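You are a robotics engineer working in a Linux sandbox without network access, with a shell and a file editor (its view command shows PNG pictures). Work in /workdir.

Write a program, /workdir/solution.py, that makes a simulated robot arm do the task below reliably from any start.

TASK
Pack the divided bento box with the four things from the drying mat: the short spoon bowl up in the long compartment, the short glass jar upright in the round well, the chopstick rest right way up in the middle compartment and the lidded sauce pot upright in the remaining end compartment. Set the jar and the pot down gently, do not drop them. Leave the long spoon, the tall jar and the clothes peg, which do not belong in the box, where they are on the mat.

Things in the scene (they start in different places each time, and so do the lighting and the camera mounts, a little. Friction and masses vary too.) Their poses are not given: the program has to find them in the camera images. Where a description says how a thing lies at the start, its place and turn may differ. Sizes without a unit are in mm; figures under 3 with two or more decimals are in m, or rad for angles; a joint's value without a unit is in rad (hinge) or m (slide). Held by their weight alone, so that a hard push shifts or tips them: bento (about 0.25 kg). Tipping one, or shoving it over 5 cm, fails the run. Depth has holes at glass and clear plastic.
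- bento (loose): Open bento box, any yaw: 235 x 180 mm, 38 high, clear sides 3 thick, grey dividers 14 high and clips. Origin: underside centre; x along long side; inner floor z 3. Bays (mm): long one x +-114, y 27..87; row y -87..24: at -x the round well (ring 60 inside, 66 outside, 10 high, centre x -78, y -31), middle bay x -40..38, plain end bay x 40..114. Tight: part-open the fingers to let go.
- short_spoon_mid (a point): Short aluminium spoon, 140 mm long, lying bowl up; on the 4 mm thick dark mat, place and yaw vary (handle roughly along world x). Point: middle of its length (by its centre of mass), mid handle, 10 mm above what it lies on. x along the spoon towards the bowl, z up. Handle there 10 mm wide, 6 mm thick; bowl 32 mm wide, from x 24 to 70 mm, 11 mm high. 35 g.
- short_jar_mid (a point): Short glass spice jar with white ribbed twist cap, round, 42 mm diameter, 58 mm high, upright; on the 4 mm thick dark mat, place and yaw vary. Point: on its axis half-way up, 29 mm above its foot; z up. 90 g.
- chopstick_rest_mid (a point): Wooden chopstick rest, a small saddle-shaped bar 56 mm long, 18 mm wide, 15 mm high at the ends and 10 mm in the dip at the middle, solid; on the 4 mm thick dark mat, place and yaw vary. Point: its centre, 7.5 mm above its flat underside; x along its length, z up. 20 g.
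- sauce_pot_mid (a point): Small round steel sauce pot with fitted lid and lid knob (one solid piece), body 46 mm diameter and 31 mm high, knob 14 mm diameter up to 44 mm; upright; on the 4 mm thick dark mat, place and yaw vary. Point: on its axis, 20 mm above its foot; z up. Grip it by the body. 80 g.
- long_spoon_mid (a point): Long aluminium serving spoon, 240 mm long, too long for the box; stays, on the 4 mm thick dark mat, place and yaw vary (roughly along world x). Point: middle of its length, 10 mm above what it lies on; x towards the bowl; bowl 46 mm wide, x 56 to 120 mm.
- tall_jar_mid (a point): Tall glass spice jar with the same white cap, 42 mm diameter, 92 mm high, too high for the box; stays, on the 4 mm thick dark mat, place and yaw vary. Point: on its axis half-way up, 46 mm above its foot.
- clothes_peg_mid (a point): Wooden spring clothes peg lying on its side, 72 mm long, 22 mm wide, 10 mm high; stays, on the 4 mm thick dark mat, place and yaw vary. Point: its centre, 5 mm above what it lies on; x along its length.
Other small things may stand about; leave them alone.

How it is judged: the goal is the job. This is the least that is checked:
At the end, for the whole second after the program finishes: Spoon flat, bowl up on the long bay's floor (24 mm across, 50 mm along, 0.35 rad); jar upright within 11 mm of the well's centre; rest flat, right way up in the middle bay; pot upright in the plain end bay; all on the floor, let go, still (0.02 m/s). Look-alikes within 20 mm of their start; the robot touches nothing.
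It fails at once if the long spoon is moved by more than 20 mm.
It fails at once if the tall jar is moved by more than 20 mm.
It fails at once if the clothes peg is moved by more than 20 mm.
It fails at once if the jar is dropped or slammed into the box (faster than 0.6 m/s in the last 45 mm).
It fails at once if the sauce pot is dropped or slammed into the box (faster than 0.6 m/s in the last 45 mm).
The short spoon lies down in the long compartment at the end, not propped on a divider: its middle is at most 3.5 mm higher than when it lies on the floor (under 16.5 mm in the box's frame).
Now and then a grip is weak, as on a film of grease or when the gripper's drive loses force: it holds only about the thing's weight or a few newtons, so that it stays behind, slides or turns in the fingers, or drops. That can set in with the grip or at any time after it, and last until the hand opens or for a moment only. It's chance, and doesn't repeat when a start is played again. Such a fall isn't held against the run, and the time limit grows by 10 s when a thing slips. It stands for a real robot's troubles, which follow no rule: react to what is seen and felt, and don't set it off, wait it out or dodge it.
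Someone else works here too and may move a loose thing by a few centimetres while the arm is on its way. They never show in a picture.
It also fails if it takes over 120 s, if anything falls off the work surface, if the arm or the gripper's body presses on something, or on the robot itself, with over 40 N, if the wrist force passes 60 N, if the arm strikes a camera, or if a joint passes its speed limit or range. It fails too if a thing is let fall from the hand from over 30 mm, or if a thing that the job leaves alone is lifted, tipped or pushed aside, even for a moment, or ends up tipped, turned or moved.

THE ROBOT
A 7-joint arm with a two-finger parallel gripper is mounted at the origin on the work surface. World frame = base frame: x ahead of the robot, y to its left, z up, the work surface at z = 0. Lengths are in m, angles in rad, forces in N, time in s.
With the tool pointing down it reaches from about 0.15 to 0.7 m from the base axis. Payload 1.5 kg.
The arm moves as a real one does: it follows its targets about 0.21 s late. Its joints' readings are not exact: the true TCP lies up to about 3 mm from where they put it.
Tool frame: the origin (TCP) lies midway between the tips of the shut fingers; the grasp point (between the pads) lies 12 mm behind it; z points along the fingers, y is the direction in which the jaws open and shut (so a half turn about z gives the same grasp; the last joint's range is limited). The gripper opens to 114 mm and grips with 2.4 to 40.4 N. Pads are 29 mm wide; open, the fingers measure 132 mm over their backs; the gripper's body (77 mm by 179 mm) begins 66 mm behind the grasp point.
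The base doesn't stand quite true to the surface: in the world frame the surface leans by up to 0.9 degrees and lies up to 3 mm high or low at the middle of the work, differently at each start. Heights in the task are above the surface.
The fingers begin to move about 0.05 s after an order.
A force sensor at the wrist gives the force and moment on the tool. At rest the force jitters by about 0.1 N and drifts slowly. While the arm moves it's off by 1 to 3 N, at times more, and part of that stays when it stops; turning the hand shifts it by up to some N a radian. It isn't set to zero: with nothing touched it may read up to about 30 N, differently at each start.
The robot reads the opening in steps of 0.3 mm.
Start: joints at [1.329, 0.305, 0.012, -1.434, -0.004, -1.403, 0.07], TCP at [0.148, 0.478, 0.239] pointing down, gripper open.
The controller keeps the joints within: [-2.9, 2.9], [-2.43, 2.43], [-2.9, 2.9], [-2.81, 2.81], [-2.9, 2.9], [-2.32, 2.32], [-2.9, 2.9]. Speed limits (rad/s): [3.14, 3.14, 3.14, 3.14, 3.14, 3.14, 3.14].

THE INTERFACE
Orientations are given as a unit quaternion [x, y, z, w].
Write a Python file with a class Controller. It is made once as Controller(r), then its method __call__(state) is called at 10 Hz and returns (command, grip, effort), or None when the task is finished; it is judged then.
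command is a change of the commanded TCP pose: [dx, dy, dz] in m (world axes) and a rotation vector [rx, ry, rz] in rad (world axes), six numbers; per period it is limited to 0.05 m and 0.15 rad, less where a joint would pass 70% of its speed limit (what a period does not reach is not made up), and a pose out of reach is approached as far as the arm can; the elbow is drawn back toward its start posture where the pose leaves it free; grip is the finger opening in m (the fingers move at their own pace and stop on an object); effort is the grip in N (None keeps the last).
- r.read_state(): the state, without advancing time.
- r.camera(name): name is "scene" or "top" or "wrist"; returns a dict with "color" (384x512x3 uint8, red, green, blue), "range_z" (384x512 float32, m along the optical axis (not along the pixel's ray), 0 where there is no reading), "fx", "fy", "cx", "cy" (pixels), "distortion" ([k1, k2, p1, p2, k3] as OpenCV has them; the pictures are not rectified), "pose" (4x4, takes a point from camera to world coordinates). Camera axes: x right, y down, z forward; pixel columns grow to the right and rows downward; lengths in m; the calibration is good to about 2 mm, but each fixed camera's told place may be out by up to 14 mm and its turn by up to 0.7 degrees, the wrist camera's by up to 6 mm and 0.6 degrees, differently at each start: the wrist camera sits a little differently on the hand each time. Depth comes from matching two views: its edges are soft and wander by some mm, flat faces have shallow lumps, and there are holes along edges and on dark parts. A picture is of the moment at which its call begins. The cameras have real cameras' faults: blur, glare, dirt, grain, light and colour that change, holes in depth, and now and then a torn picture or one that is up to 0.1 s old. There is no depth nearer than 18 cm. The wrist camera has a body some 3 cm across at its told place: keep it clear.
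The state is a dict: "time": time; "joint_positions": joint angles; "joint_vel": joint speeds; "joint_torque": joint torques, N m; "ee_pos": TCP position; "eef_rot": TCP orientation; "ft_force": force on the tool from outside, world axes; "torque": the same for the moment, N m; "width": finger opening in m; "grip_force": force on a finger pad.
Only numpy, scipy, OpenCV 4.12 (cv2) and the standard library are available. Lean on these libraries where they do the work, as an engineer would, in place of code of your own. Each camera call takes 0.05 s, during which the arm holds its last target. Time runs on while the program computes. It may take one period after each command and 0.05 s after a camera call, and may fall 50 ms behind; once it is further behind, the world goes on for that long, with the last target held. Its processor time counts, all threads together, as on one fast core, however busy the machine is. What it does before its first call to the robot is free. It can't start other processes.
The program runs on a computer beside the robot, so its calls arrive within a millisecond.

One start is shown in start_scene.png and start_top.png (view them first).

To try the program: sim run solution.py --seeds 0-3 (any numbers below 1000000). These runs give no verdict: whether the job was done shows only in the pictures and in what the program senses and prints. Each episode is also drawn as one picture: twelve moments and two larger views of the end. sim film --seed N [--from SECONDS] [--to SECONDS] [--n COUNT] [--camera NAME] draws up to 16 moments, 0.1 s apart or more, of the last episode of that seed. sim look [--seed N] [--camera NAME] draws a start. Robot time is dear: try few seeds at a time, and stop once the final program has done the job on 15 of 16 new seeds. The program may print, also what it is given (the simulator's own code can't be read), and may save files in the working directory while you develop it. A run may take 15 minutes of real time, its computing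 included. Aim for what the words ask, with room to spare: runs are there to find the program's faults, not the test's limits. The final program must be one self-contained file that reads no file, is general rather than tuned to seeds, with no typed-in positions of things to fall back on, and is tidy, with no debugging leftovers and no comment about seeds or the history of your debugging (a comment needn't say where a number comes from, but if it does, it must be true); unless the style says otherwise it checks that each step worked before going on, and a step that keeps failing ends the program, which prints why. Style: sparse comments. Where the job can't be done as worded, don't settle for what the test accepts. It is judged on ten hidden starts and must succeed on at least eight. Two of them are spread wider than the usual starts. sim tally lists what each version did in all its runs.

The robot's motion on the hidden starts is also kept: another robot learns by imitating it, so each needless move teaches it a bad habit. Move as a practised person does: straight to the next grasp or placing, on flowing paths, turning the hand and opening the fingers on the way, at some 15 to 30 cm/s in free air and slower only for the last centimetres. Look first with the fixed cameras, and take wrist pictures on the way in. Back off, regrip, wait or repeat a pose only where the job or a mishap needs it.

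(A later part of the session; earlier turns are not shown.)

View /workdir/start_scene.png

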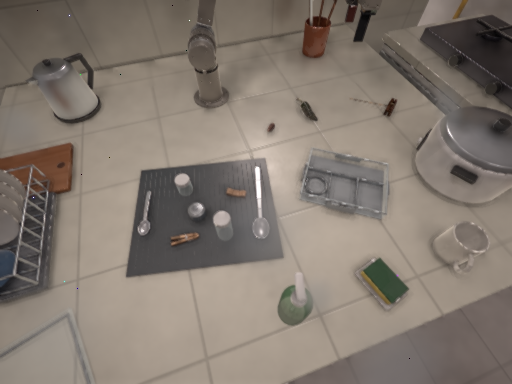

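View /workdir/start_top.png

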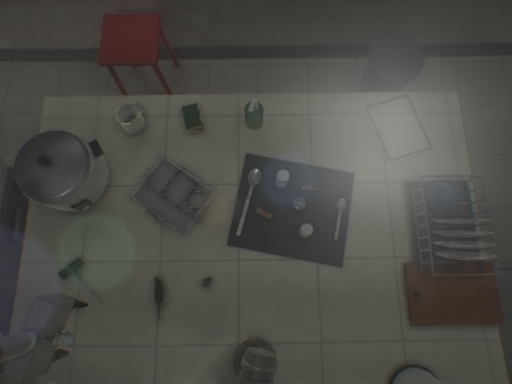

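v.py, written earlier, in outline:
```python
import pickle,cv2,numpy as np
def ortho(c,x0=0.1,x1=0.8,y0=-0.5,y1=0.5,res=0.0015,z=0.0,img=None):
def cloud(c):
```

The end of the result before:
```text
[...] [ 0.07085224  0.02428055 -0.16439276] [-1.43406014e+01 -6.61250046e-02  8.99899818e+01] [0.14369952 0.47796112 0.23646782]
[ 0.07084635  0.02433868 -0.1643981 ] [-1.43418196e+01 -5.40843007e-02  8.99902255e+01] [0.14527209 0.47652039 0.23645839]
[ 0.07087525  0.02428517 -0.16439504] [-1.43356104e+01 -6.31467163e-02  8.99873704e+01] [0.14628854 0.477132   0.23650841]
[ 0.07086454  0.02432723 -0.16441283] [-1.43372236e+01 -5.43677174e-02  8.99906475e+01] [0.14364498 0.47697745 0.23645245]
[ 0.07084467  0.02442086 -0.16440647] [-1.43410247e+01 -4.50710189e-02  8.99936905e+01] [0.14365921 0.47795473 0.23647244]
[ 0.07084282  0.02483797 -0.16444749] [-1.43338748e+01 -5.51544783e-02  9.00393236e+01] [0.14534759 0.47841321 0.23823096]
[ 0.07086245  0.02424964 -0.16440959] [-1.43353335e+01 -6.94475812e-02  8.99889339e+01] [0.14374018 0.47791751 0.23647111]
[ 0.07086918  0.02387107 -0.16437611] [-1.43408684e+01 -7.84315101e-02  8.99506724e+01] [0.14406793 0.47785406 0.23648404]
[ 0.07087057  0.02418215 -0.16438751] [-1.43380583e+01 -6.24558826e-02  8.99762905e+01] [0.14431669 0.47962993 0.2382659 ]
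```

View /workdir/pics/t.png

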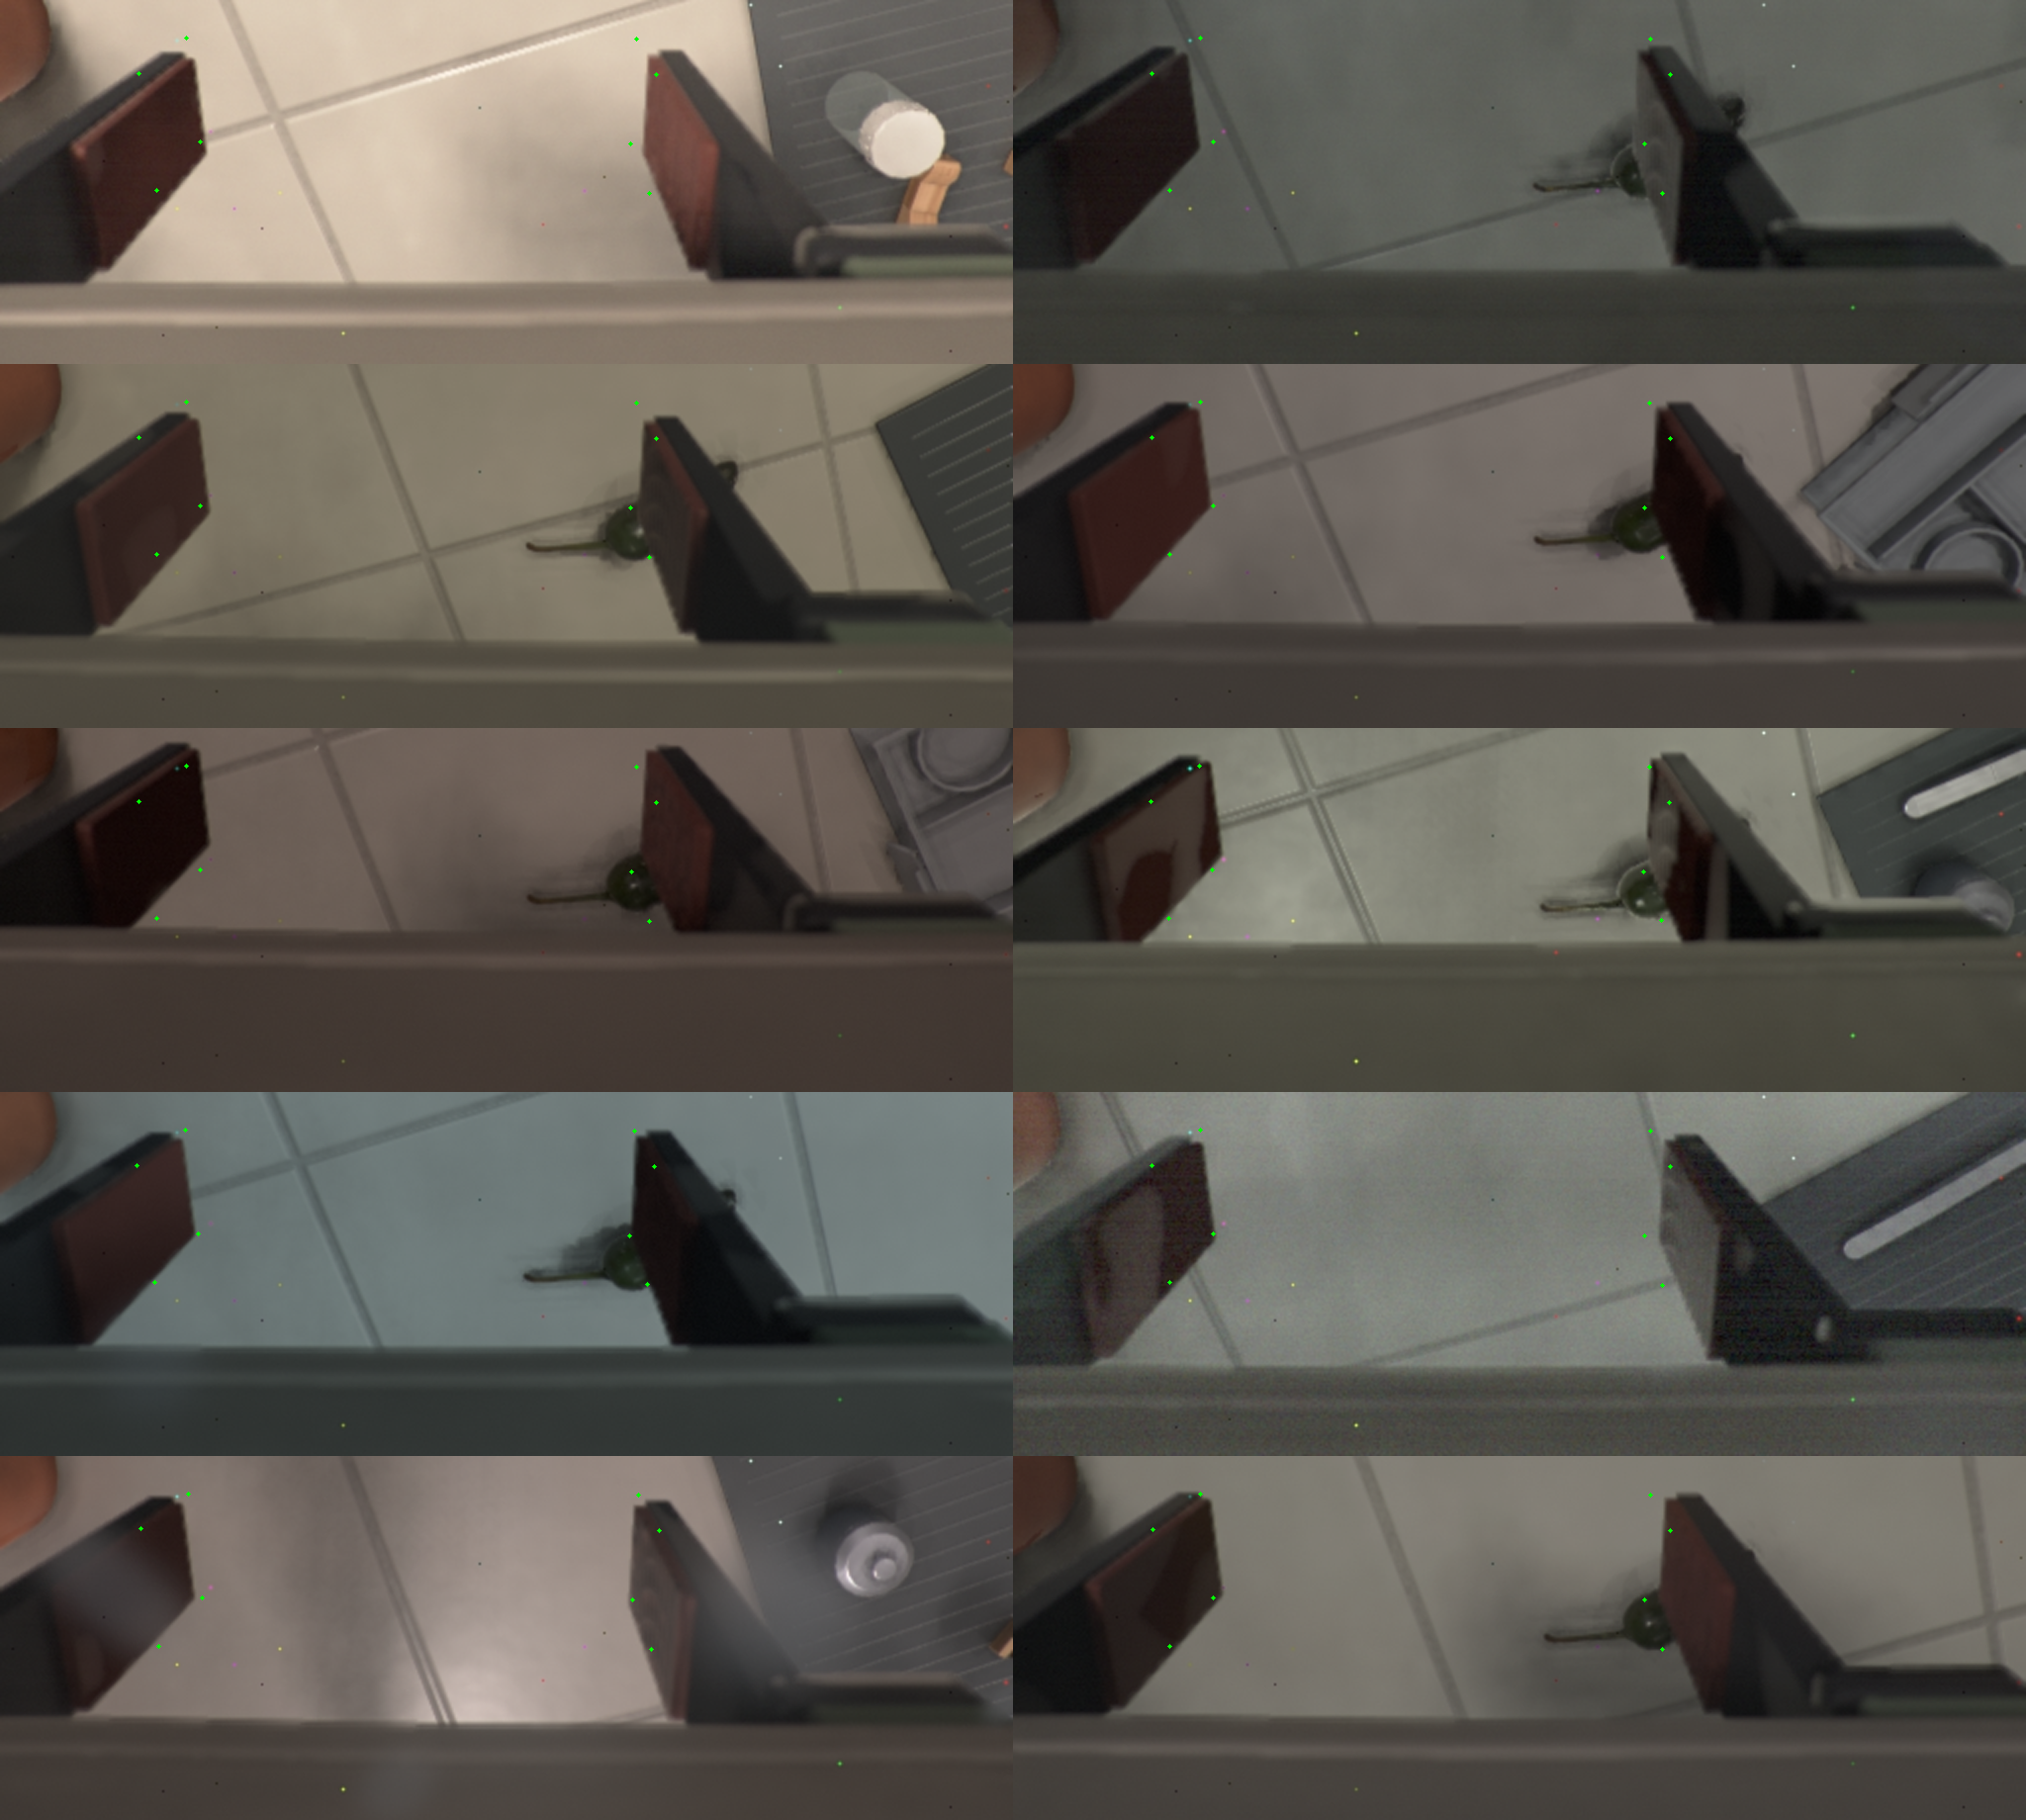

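```bash
cd /workdir; cat > a1.py <<'E'
import pickle,cv2,numpy as np
from v import *
from scipy.spatial.transform import Rotation as R
from scipy.optimize import least_squares
np.set_printoptions(precision=4,suppress=True,linewidth=200)
f,log,pics=pickle.load(open('d/tour.pkl','rb'))
def pl(c):
    P=cloud(c)[c['range_z']>0];P=P[(abs(P[:,2])<.04)&(P[:,0]>.1)&(P[:,0]<.85)&(abs(P[:,1])<.55)]
    o=c['pose'][:3,3];A=np.c_[P[:,0]-o[0],P[:,1]-o[1],np.ones(len(P))];k=np.ones(len(P),bool)
    for t in (.02,.01,.005,.003,.002,.0015,.0015,.0015):
        w=np.linalg.lstsq(A[k],P[k,2],rcond=None)[0];e=P[:,2]-A@w;k=abs(e)<t
    return w,e[k].std(),k.mean()
ims=[]
for a,c,b in pics:
    w,s,k=pl(c);n=np.array([-w[0],-w[1],1]);print(c['pose'][:3,3],w,round(s,5),round(k,2),c['pose'][:3,:3].T@(n-[0,0,1]))
    P=cloud(c);o=c['pose'][:3,3];h=P[...,2]-((P[...,0]-o[0])*w[0]+(P[...,1]-o[1])*w[1]+w[2])
    im=cv2.applyColorMap(np.clip((h+.005)/.022*255,0,255).astype('u1'),cv2.COLORMAP_TURBO);im[c['range_z']==0]=0;ims.append(im)
cv2.imwrite('pics/t.png',np.vstack([np.hstack(ims[1:4]),np.hstack(ims[4:])]))
for i in range(10):
    d=pickle.load(open(f'd/s{i}.pkl','rb'))
    o=[]
    for n in('wrist','top','scene'):
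        w,s,k=pl(d[n]);p=d[n]['pose'][:3,3];o+=[w[0],w[1],w[2]+w[0]*(.25-p[0])+w[1]*(.4-p[1])]
    print(np.array(o))
def fk(q,L):
    Rm=np.eye(3);p=np.zeros(3)
    for i,(ax,sg) in enumerate(zip('zyzyzyz',(1,1,1,-1,1,-1,1))):
        p=p+Rm@L[i];Rm=Rm@R.from_euler(ax,sg*q[i]).as_matrix()
    return p+Rm@L[7],Rm
S=[l[0] for l in log[::3]]
def mk(x): 
    L=np.zeros((8,3));L[1,2]=x[0];L[3,2]=x[1];L[5,2]=x[2];L[7,2]=x[3];L[3,0]=x[4];L[4,0]=x[5];L[6,0]=x[6];return L
r=least_squares(lambda x:np.concatenate([fk(s['joint_positions'],mk(x))[0]-s['ee_pos'] for s in S]),[.3,.4,.4,.2,0,0,0]);print(r.x,abs(r.fun).max())
for s in S[::15]:print((R.from_matrix(fk(s['joint_positions'],mk(r.x))[1]).inv()*R.from_quat(s['eef_rot'])).as_rotvec())
t=np.array([l[0]['time'] for l in log]);ee=np.array([l[0]['ee_pos'] for l in log]);q=np.array([l[1] for l in log])
ts=np.r_[t[1:]-.1,t[-1]]
def sim(x):
    tt=np.arange(0,t[-1]+.2,.005);u=q[np.clip(np.searchsorted(ts,tt-0.0,'right')-1,0,None)]
    u=np.stack([np.interp(tt-x[0],tt,u[:,i]) for i in range(3)],1)
    from scipy.signal import lfilter
    for tau in x[1:3]:
        a=np.exp(-.005/tau);u=lfilter([1-a],[1,-a],u-u[0],axis=0)+u[0]
    return np.stack([np.interp(t,tt,u[:,i]) for i in range(3)],1)+x[3:]
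r=least_squares(lambda x:(sim(x)-ee).ravel(),[.06,.1,.05,0,0,0],diff_step=1e-2);print(r.x,r.fun.std(),abs(r.fun).max())
print((ee-sim(r.x))[::4]*1000)
for l in log[29::30]: print((R.from_quat(l[0]['eef_rot'])*R.from_quat(l[2]).inv()).as_rotvec())
E
python3 a1.py
```

View /workdir/pics/t.png

```text
[0.1887 0.5387 0.4006] [-0.0059 -0.0043  0.0061] 0.00081 0.66 [ 0.0044 -0.0056 -0.0015]
[0.5766 0.2644 0.366 ] [-0.0138  0.0263  0.0073] 0.00079 0.6 [0.0296 0.0004 0.0002]
[0.5744 0.2261 0.2853] [-0.0028  0.0203  0.0087] 0.00065 0.66 [ 0.0202 -0.0028 -0.0006]
[0.4718 0.1781 0.2868] [0.0076 0.0174 0.0083] 0.00065 0.73 [ 0.0157 -0.0103 -0.0025]
[ 0.5809 -0.3688  0.367 ] [ 0.0112  0.0111 -0.0011] 0.0007 0.69 [ 0.0112 -0.0107 -0.0027]
[ 0.6737 -0.3242  0.2664] [-0.0076  0.0279  0.001 ] 0.00079 0.6 [ 0.0278 -0.0075 -0.0018]
[ 0.6307 -0.2431  0.2258] [-0.0206  0.0091  0.003 ] 0.00082 0.61 [0.0225 0.0008 0.0003]
[-0.0059 -0.0043  0.0063 -0.0021  0.0114  0.0113 -0.0086  0.0174  0.0264]
[-0.0178 -0.0004  0.0027 -0.0122  0.0097  0.0004 -0.0095  0.0055 -0.0027]
[0.0048 0.0115 0.0046 0.0084 0.0136 0.0083 0.0024 0.0221 0.0015]
[ 0.0077  0.0023  0.      0.0123 -0.0045  0.0012  0.017   0.0001 -0.0134]
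[-0.0015  0.0142  0.0023 -0.0008  0.0131  0.0051 -0.0053  0.0081  0.003 ]
[-0.0139 -0.0039  0.002  -0.0127 -0.0015 -0.0078 -0.0159 -0.0016  0.0182]
[0.0049 0.0082 0.0073 0.0171 0.0113 0.003  0.0001 0.016  0.0123]
[-0.0156 -0.0073  0.0112 -0.0089 -0.0058  0.0034 -0.0063  0.0044  0.0065]
[ 0.0003 -0.018   0.0049 -0.0048 -0.0012  0.008   0.0007 -0.009  -0.0092]
[-0.0089  0.0023  0.003  -0.006  -0.0071  0.0004 -0.0056  0.0027 -0.0006]
[ 4.2727  0.4721  0.367   4.4373 -0.0055 -0.0157  0.0122] 0.05883820942683897
[-0.      0.      3.1416]
[-0.      0.      3.1416]
[-0.     -0.      3.1416]
[ 0.     -0.      3.1416]
[ 0.1791  0.0814  0.0021  0.0035 -0.0004  0.0018] 0.0013888370112425628 0.005158869916646713
[[-5.1589  1.4231 -1.5857]
 [-1.0097  0.8612  0.3699]
 [ 1.2687  0.1715  0.3434]
 [ 1.0953  0.5131  2.9776]
 [-1.2352 -1.169   1.4138]
 [-1.6458 -0.7978  1.6342]
 [-0.0648 -3.3601  1.6776]
 [-0.3606  0.5891  0.3285]
 [ 0.7283  1.9787 -0.8776]
 [ 0.5774  0.2115  0.0985]
 [ 0.6039  0.1191  3.0169]
 [ 0.436   0.308   0.3542]
 [ 0.3351  0.2422  0.148 ]
 [ 0.3724 -0.0074  0.5453]
 [ 0.139   0.4408  0.571 ]
 [ 0.1996 -0.0021 -1.0708]
 [ 0.1998 -0.0466 -0.5871]
 [ 0.2927  0.4267  0.122 ]
 [ 0.3375  0.4709  0.1729]
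 [ 0.343   0.5316  0.223 ]
 [ 0.3768  0.5792  0.2837]
 [ 0.3603  0.5651  0.308 ]
 [ 0.1166  0.5804  0.3789]
 [ 0.3383 -0.0798  0.3287]
 [ 0.7073  0.4359  0.361 ]
 [-1.3977 -0.4547 -1.6736]
 [-0.5474  1.3258  1.9127]
 [-1.3982  0.0023  2.6362]
 [-2.5924 -0.7117  2.7837]
 [-4.321  -2.366   2.5368]
 [ 0.8055  2.0164  0.5105]
 [ 1.3091 -0.011  -2.0487]
 [ 0.657  -0.2688 -2.0714]
 [ 0.571  -0.3213 -1.9338]
 [ 0.4697 -0.3309 -1.8026]
 [ 0.6035 -0.424   0.4679]
 [ 1.0026 -0.6704  4.2042]
 [ 0.2538 -0.7852  1.491 ]
 [-0.6782  0.7445 -0.7732]
 [ 1.6339  0.1704  0.4244]
 [ 1.2189  0.4428 -2.9892]
 [ 0.972   0.4882 -4.1589]
 [ 0.8925  0.4495 -4.0982]
 [-1.0381 -2.4702 -4.0915]
 [-0.33   -1.3732 -2.4174]]
[-0.0037 -0.004  -0.0026]
[-0.0064 -0.001  -0.0038]
[-0.0051  0.0032 -0.0029]
[-0.0025  0.0054 -0.0037]
[-0.0055 -0.0027 -0.0045]
[ 0.0007 -0.0043 -0.0056]
scipy/optimize/_lsq/trf.py:527: RuntimeWarning: overflow encountered in dot
  cost_new = 0.5 * np.dot(f_new, f_new)
```

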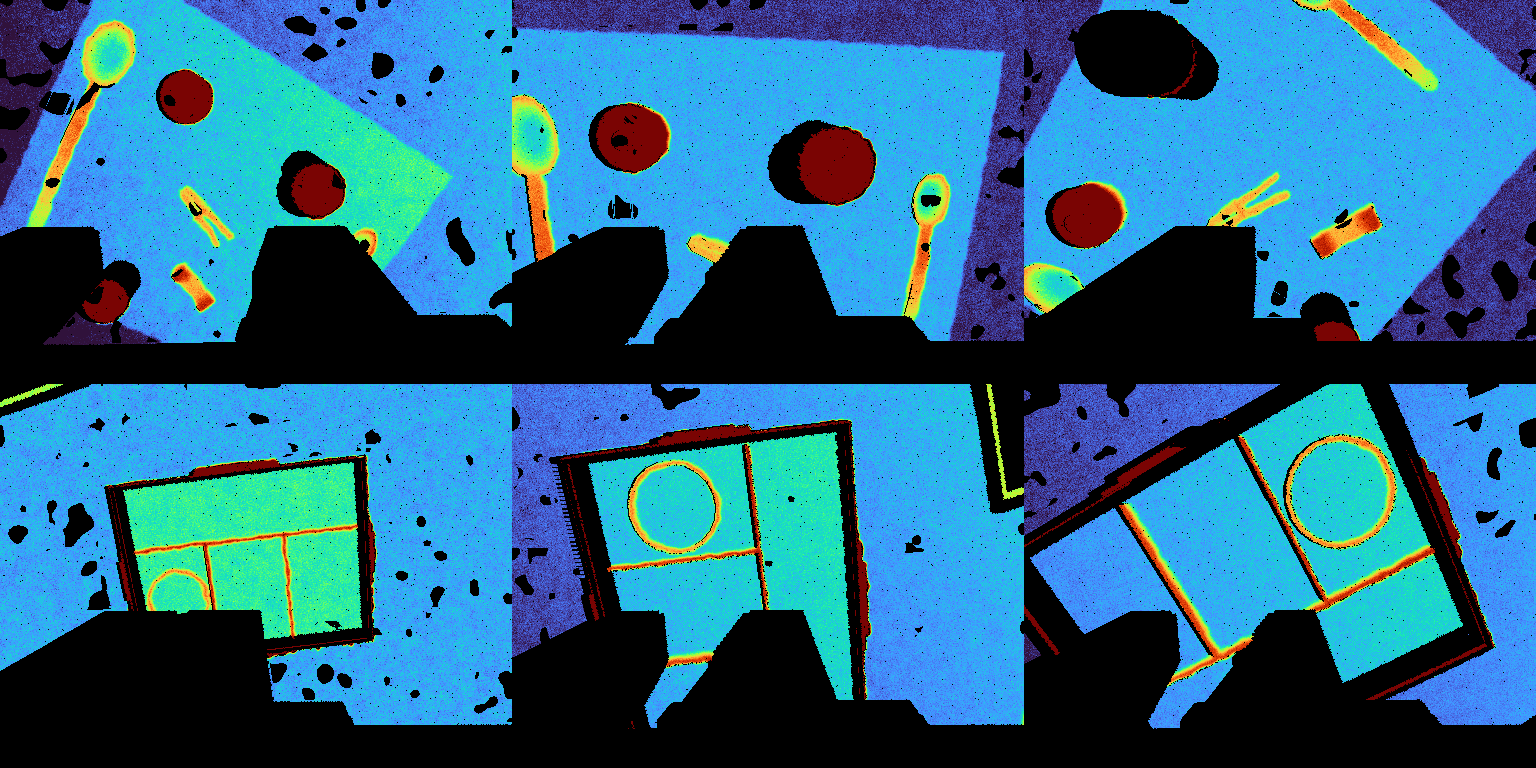

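```bash
cd /workdir; cat > a2.py <<'E'
import pickle,cv2,numpy as np,itertools
from scipy.spatial.transform import Rotation as R
np.set_printoptions(precision=4,suppress=True,linewidth=200)
f,log,pics=pickle.load(open('d/tour.pkl','rb'))
S=[l[0] for l in log]
best=[]
for sg in itertools.product((1,-1),repeat=3):
  sgn=(1,1,sg[0],-1,sg[1],-1,sg[2]);A=[];e=[]
  for s in S:
    Rm=np.eye(3);row=[]
    for ax,g,q in zip('zyzyzyz',sgn,s['joint_positions']):
        Rm=Rm@R.from_euler(ax,g*q).as_matrix();row.append(Rm)
    A.append(np.hstack(row));e.append((R.from_matrix(Rm@np.diag([-1,-1,1])).inv()*R.from_quat(s['eef_rot'])).magnitude())
  A=np.vstack(A);b=np.concatenate([s['ee_pos'] for s in S])
  x=np.linalg.lstsq(A,b,rcond=1e-7)[0];print(sg,max(e),abs(A@x-b).max())
  if max(e)<.01:print(x.reshape(-1,3))
E
python3 a2.py
python3 - <<'E'
import pickle,cv2,numpy as np
f,log,pics=pickle.load(open('d/tour.pkl','rb'))
ims=[cv2.resize(pics[i][1]['color'][210:360,:,::-1],None,fx=4,fy=4,interpolation=cv2.INTER_CUBIC) for i in (0,4,6)]
cv2.imwrite('pics/t.png',np.vstack(ims))
E
```

View /workdir/pics/t.png

```text
(1, 1, 1) 5.963304984464699e-16 2.3314683517128287e-15
[[ 0.      0.0288  0.202 ]
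 [-0.      0.0288  0.2192]
 [ 0.     -0.0281  0.2192]
 [ 0.     -0.0281  0.1859]
 [-0.     -0.0173  0.1859]
 [ 0.     -0.0174  0.1597]
 [ 0.     -0.      0.1597]]
(1, 1, -1) 3.0325514048599276 7.771561172376096e-16
(1, -1, 1) 0.42248653282311516 0.0019585566358812923
(1, -1, -1) 3.1372029523854446 0.0019826214926828567
(-1, 1, 1) 0.5815183214806159 0.007622452887846881
(-1, 1, -1) 3.134385567594775 0.007140233032660703
(-1, -1, 1) 0.5830936225925106 0.008443980582386046
(-1, -1, -1) 3.1386294779401065 0.008182315321273004
```

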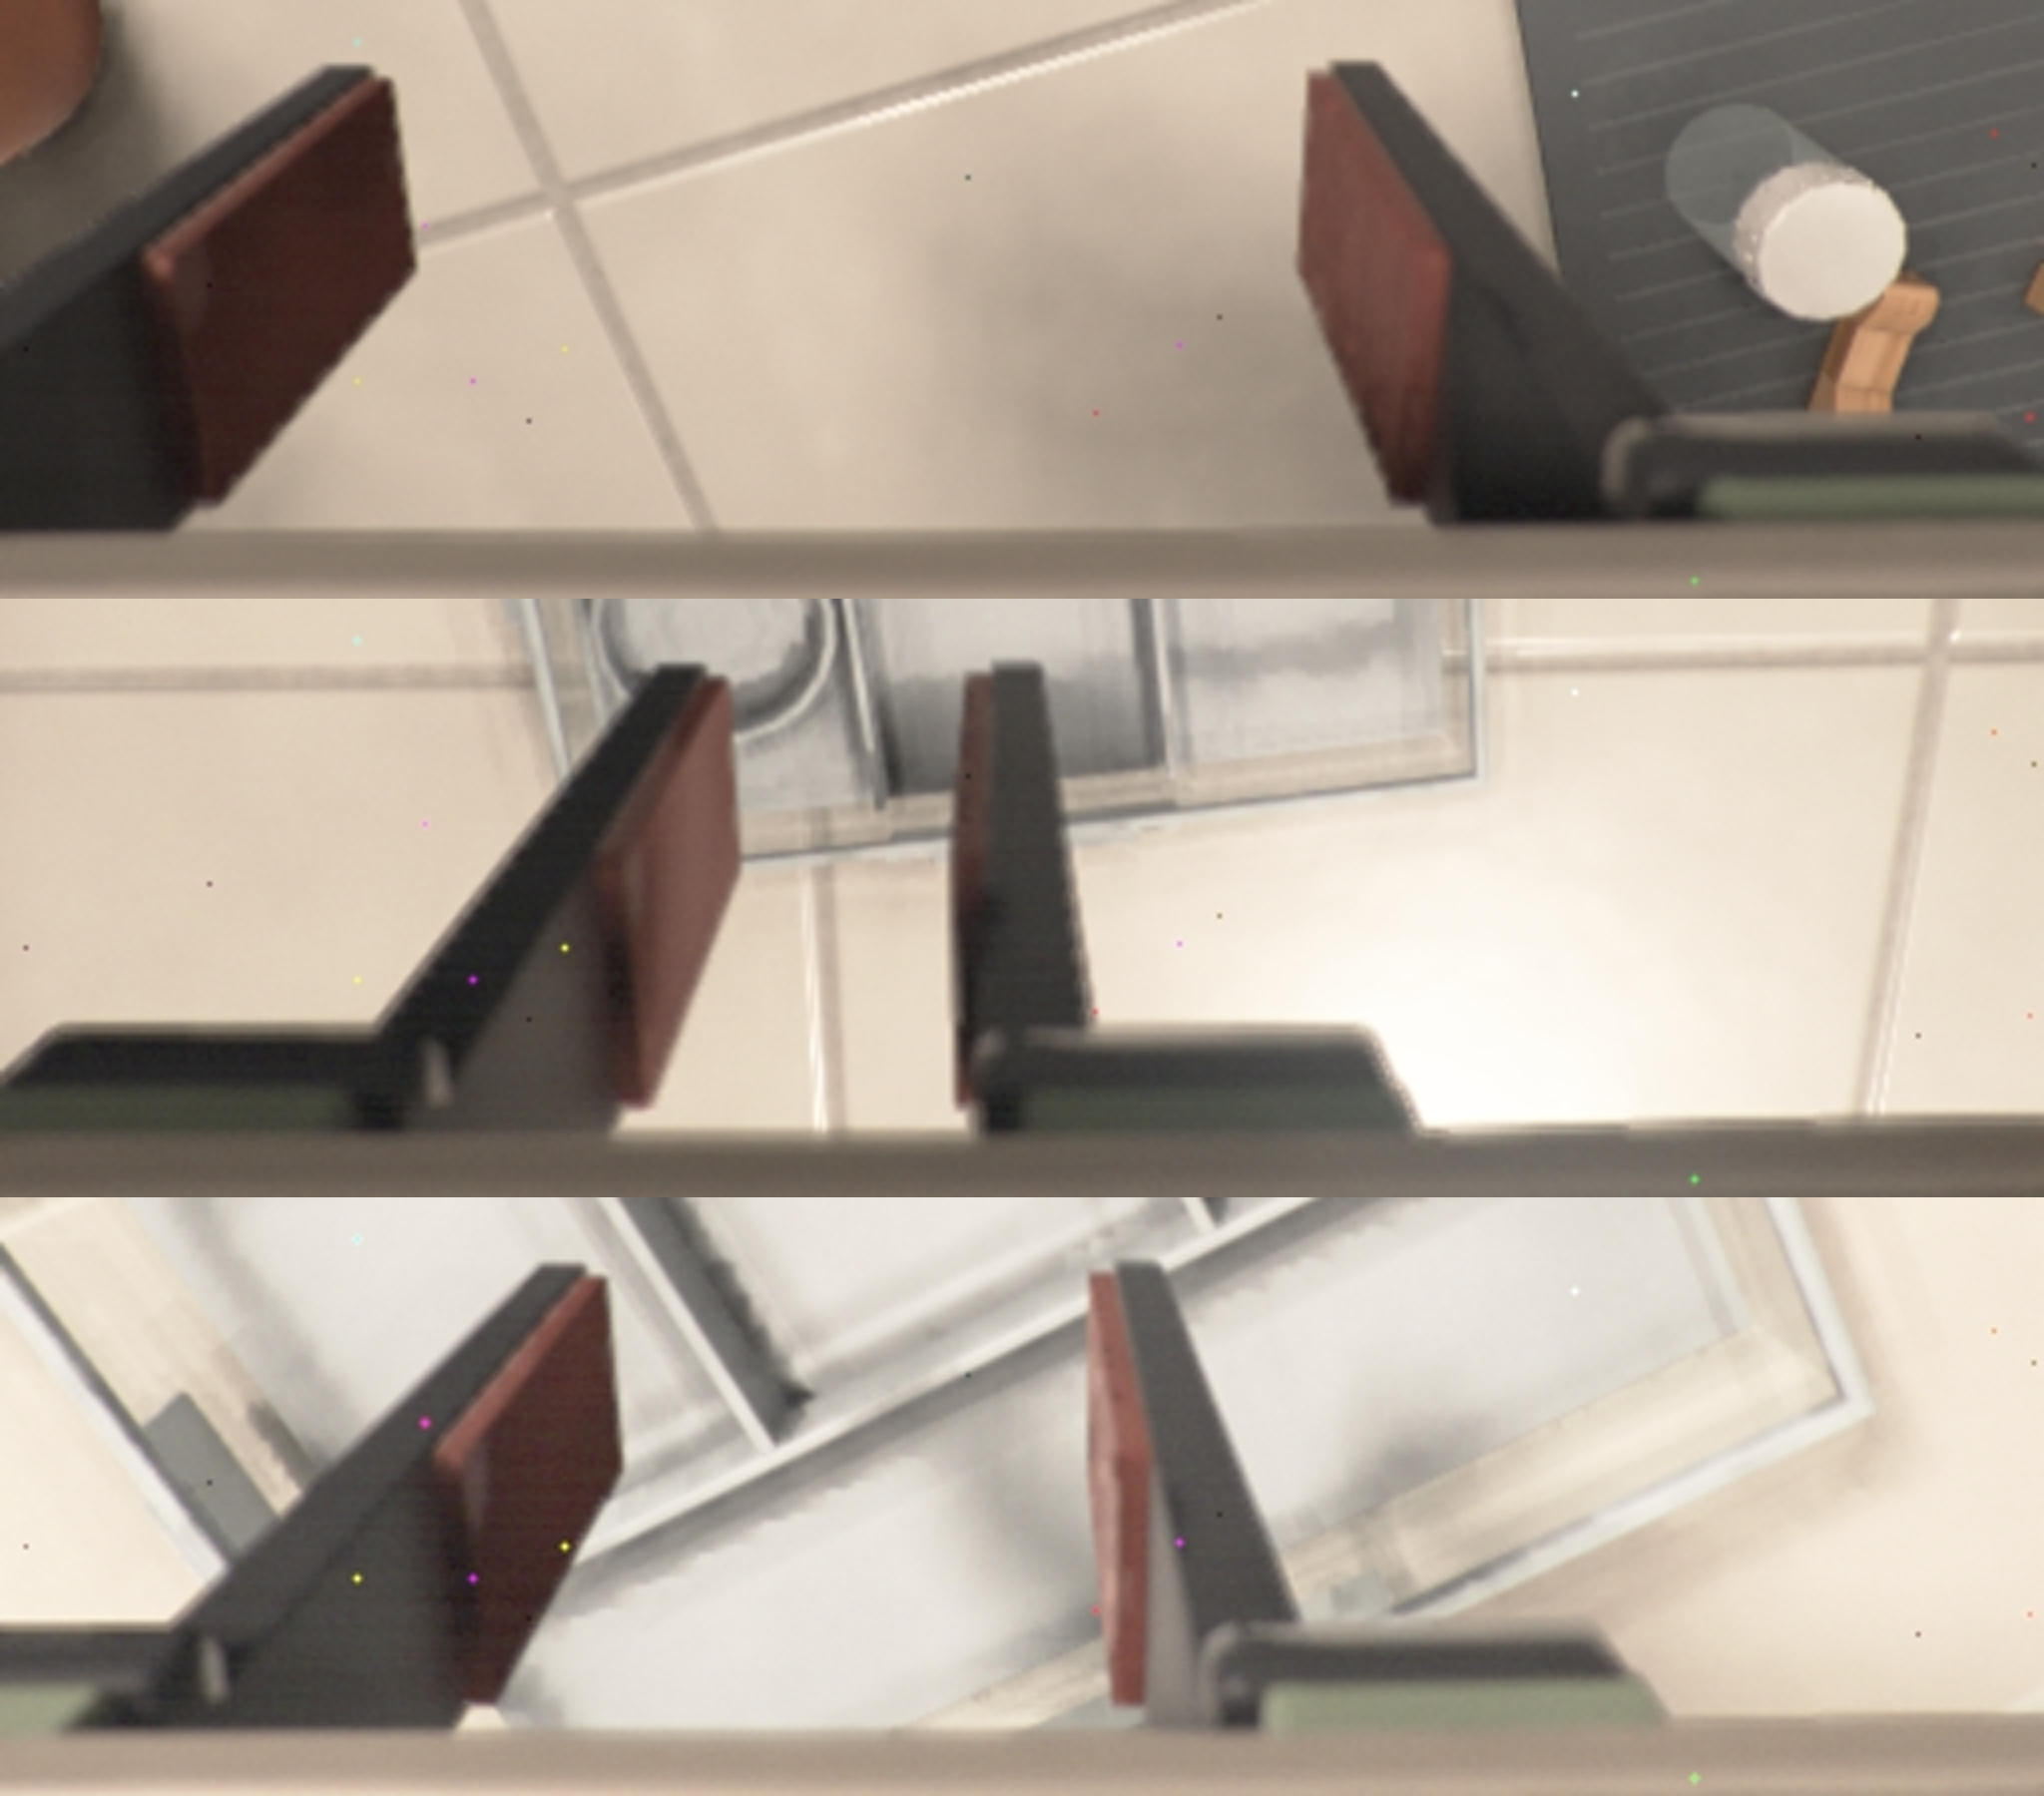

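```bash
cd /workdir; cat > a3.py <<'E'
import pickle,cv2,numpy as np,time
from scipy.spatial.transform import Rotation as R
from scipy.optimize import least_squares
from scipy.ndimage import map_coordinates as mc
np.set_printoptions(precision=2,suppress=True,linewidth=200)
def outline(w,a=.0142,b=.0155,t=.009):
    P=[];N=[];I=[]
    for s in(-1,1):
        y=s*w/2
        for k,(p,q,n,out) in enumerate((((-a+.002,y,0),(a-.003,y,0),12,(0,-s,0)),((-a,y,-.003),(-a,y,-.035),12,(-1,0,0)),((b,y+s*.0045,0),(b,y+s*.0075,0),5,(1,0,0)),((b,y+s*t,-.003),(b,y+s*t,-.035),12,(1,0,0)))):
            P.append(np.linspace(p,q,n));N.append(np.tile(out,(n,1)));I+=[k]*n
    return np.vstack(P),np.vstack(N).astype(float),np.array(I)
def fit(c,st,free=False):
    Rm=R.from_quat(st['eef_rot']).as_matrix();T=c['pose'];Rc=Rm.T@T[:3,:3];tc=Rm.T@(T[:3,3]-st['ee_pos'])
    K=np.array([[c['fx'],0,c['cx']],[0,c['fy'],c['cy']],[0,0,1]])
    pr=lambda P,d:cv2.projectPoints((P-tc-d)@Rc,np.zeros(3),np.zeros(3),K,c['distortion'])[0][:,0]
    P,N,I=outline(st['width']);d=np.zeros(3)
    uv=pr(P,d);tg=np.zeros_like(uv)
    e=np.where((I==0)[:,None],[1,0,0],np.where((I==2)[:,None],[0,1,0],[0,0,1]))*1e-4
    tg=pr(P+e,d)-uv;n=np.c_[tg[:,1],-tg[:,0]];n/=np.linalg.norm(n,axis=1)[:,None];n*=np.sign(((pr(P+N*1e-4,d)-uv)*n).sum(1))[:,None]
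    g=cv2.GaussianBlur(c['color'][...,1].astype('f4'),(0,0),.7)
    S=lambda q:mc(g,[q[...,1],q[...,0]],order=1,mode='nearest')
    sh=np.stack(np.meshgrid(np.arange(-18,19.),np.arange(-18,19.)),-1).reshape(-1,1,2)
    sc=np.clip(np.log((S(uv+sh+2.5*n)+5)/(S(uv+sh-2.5*n)+5)),-.5,.5).mean(1)
    q=uv+sh[sc.argmax()]
    for rg in(5,2.5):
        o=np.arange(-rg,rg+.01,.1)[:,None,None]
        gr=S(q+(o+.7)*n)-S(q+(o-.7)*n);q=q+o[gr.argmax(0),0]*n
        def res(x):
            Pm=outline(st['width'],*(np.array([.0142,.0155,.009])+x[4:]*1e-3))[0] if free else P
            return np.r_[((pr(Pm,x[:3]*1e-3)-q)*n).sum(1)-x[3],x[3]*.5]
        r=least_squares(res,np.zeros(7 if free else 4),loss='cauchy',f_scale=.5);e=r.fun[:-1]
        q=pr(P,r.x[:3]*1e-3)
    print(r.x,'|',np.array([np.median(e[I==k]) for k in range(4)]),round(np.median(abs(e)),2),round(sc.max(),2))
    return q
f,log,pics=pickle.load(open('d/tour.pkl','rb'))
for free in (0,1):
  for i in range(10):
    d=pickle.load(open(f'd/s{i}.pkl','rb'));fit(d['wrist'],d['st'],free)
  print()
  for a,c,b in pics: fit(c,a,free)
  print()
E
python3 a3.py
```

```text
[ 3.1  -2.75  1.66  1.28] | [-0.57  0.02 -0.4  -0.09] 0.34 0.47
[2.1  3.04 0.44 1.26] | [-0.02  0.06  0.16 -0.03] 0.39 0.36
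[ 3.81 -1.79 -2.44  1.25] | [-0.1   0.13  0.89 -0.24] 0.31 0.46
[-0.6  -0.88  1.96  1.15] | [-0.19  0.12  0.57 -0.16] 0.33 0.47
[-4.89 -2.18 -3.89  1.32] | [-0.08  0.08  0.69 -0.15] 0.27 0.44
[-1.33 -1.37 -4.98  1.33] | [-0.14  0.07 -0.05 -0.03] 0.47 0.43
[0.19 0.2  0.48 1.13] | [-0.1   0.08  0.6  -0.17] 0.24 0.5
[ 0.04 -2.67  3.53  1.22] | [-0.02  0.11  0.27 -0.25] 0.35 0.32
[ 0.97  1.69 -0.19  1.08] | [-0.07  0.06  0.93 -0.19] 0.33 0.49
[-0.37 -3.15  0.38  1.15] | [-0.08  0.19  0.4  -0.27] 0.2 0.43

[ 3.11 -2.74  1.63  1.29] | [-0.58  0.02 -0.38 -0.08] 0.32 0.47
[ 3.06 -2.7   1.22  1.36] | [-0.69  0.07 -0.1  -0.05] 0.43 0.47
[ 2.59 -3.42  2.6   1.63] | [-0.15 -0.04  0.14 -0.06] 0.34 0.41
[ 3.46  2.63  6.9  -0.71] | [-0.38  0.38 -0.24  0.71] 0.77 0.14
[ 6.3  -1.2  -4.1  -0.45] | [-0.09 -1.78 -0.01  0.09] 0.17 0.25
[ 2.09 -3.83  3.15  2.06] | [-0.16  0.    0.38 -0.2 ] 0.36 0.37
[ 3.8  -2.36  0.38  0.97] | [-0.01  0.04  0.12 -0.67] 0.39 0.42

[-23.75  -4.42  18.11  -8.54  42.1  -46.59  -6.76] | [-0.26  0.05  2.2  -0.07] 0.69 0.47
[-40.77   3.5    1.26  -0.3   17.41 -16.49  -0.29] | [-0.02  1.49  0.05 -0.19] 1.15 0.36
[-21.28  -1.55  -4.01  -0.16  19.64 -19.31   0.34] | [-0.01 -0.14 -0.21  0.18] 0.62 0.46
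[12.41 -1.37  6.46 -2.07 -6.2   3.75 -0.71] | [ 0.05 -0.84  1.92  0.01] 0.34 0.47
[ 15.8   -2.61  -1.63  -0.77 -22.62  23.83  -3.49] | [ 0.02 -0.01 -0.82  0.01] 0.19 0.44
[165.31  -0.72  -4.91  -0.36 -63.01  62.53   1.01] | [-0.05  0.36 -0.01  0.07] 0.93 0.43
[-5.14  0.33  1.4   0.28 -7.07  7.04  1.6 ] | [ 0.17 -0.06 -0.07  0.16] 1.1 0.5
[ 28.01  -2.99   5.98  -0.08 -28.28  27.81  -0.48] | [-0.11  0.05 -0.39  0.11] 0.28 0.32
[ 38.     2.06  -4.89   0.13 -24.11  23.47   0.85] | [ 0.09 -0.42 -0.59  0.01] 0.68 0.49
[-3.66 -3.25  1.64  0.18  2.42 -3.62 -0.04] | [ 0.04 -0.14 -0.07  0.11] 0.19 0.43

[ 10.29  -3.45   7.78  -0.14  16.56 -13.58  -3.12] | [-0.45  0.2   1.94 -0.7 ] 0.89 0.47
[ 37.95  -2.41   6.84  -0.59 -14.91  12.44   1.03] | [ 0.02 -0.08 -2.76  0.21] 1.03 0.47
[ 25.33  -4.24   8.64  -0.56 -28.81  29.42  -1.65] | [ 0.02 -0.08 -0.22 -0.66] 0.35 0.41
[  97.2    26.22 -138.68    0.22  -34.91   40.76   -0.62] | [-0.07  0.02 -0.1  -0.02] 0.51 0.14
[28.07 -2.18  7.57 -0.85  9.2  -8.29  1.41] | [-0.13  0.09 -1.41  0.29] 1.0 0.25
[ 11.75  -3.34   0.34  -5.35  62.32 -67.11  -4.28] | [ 0.29 -0.43 -0.02  0.49] 0.71 0.37
[ 93.06  -4.71  17.56  -4.43 -92.01  86.25  -2.79] | [ 0.03  0.02 -0.41  0.02] 0.3 0.42
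```

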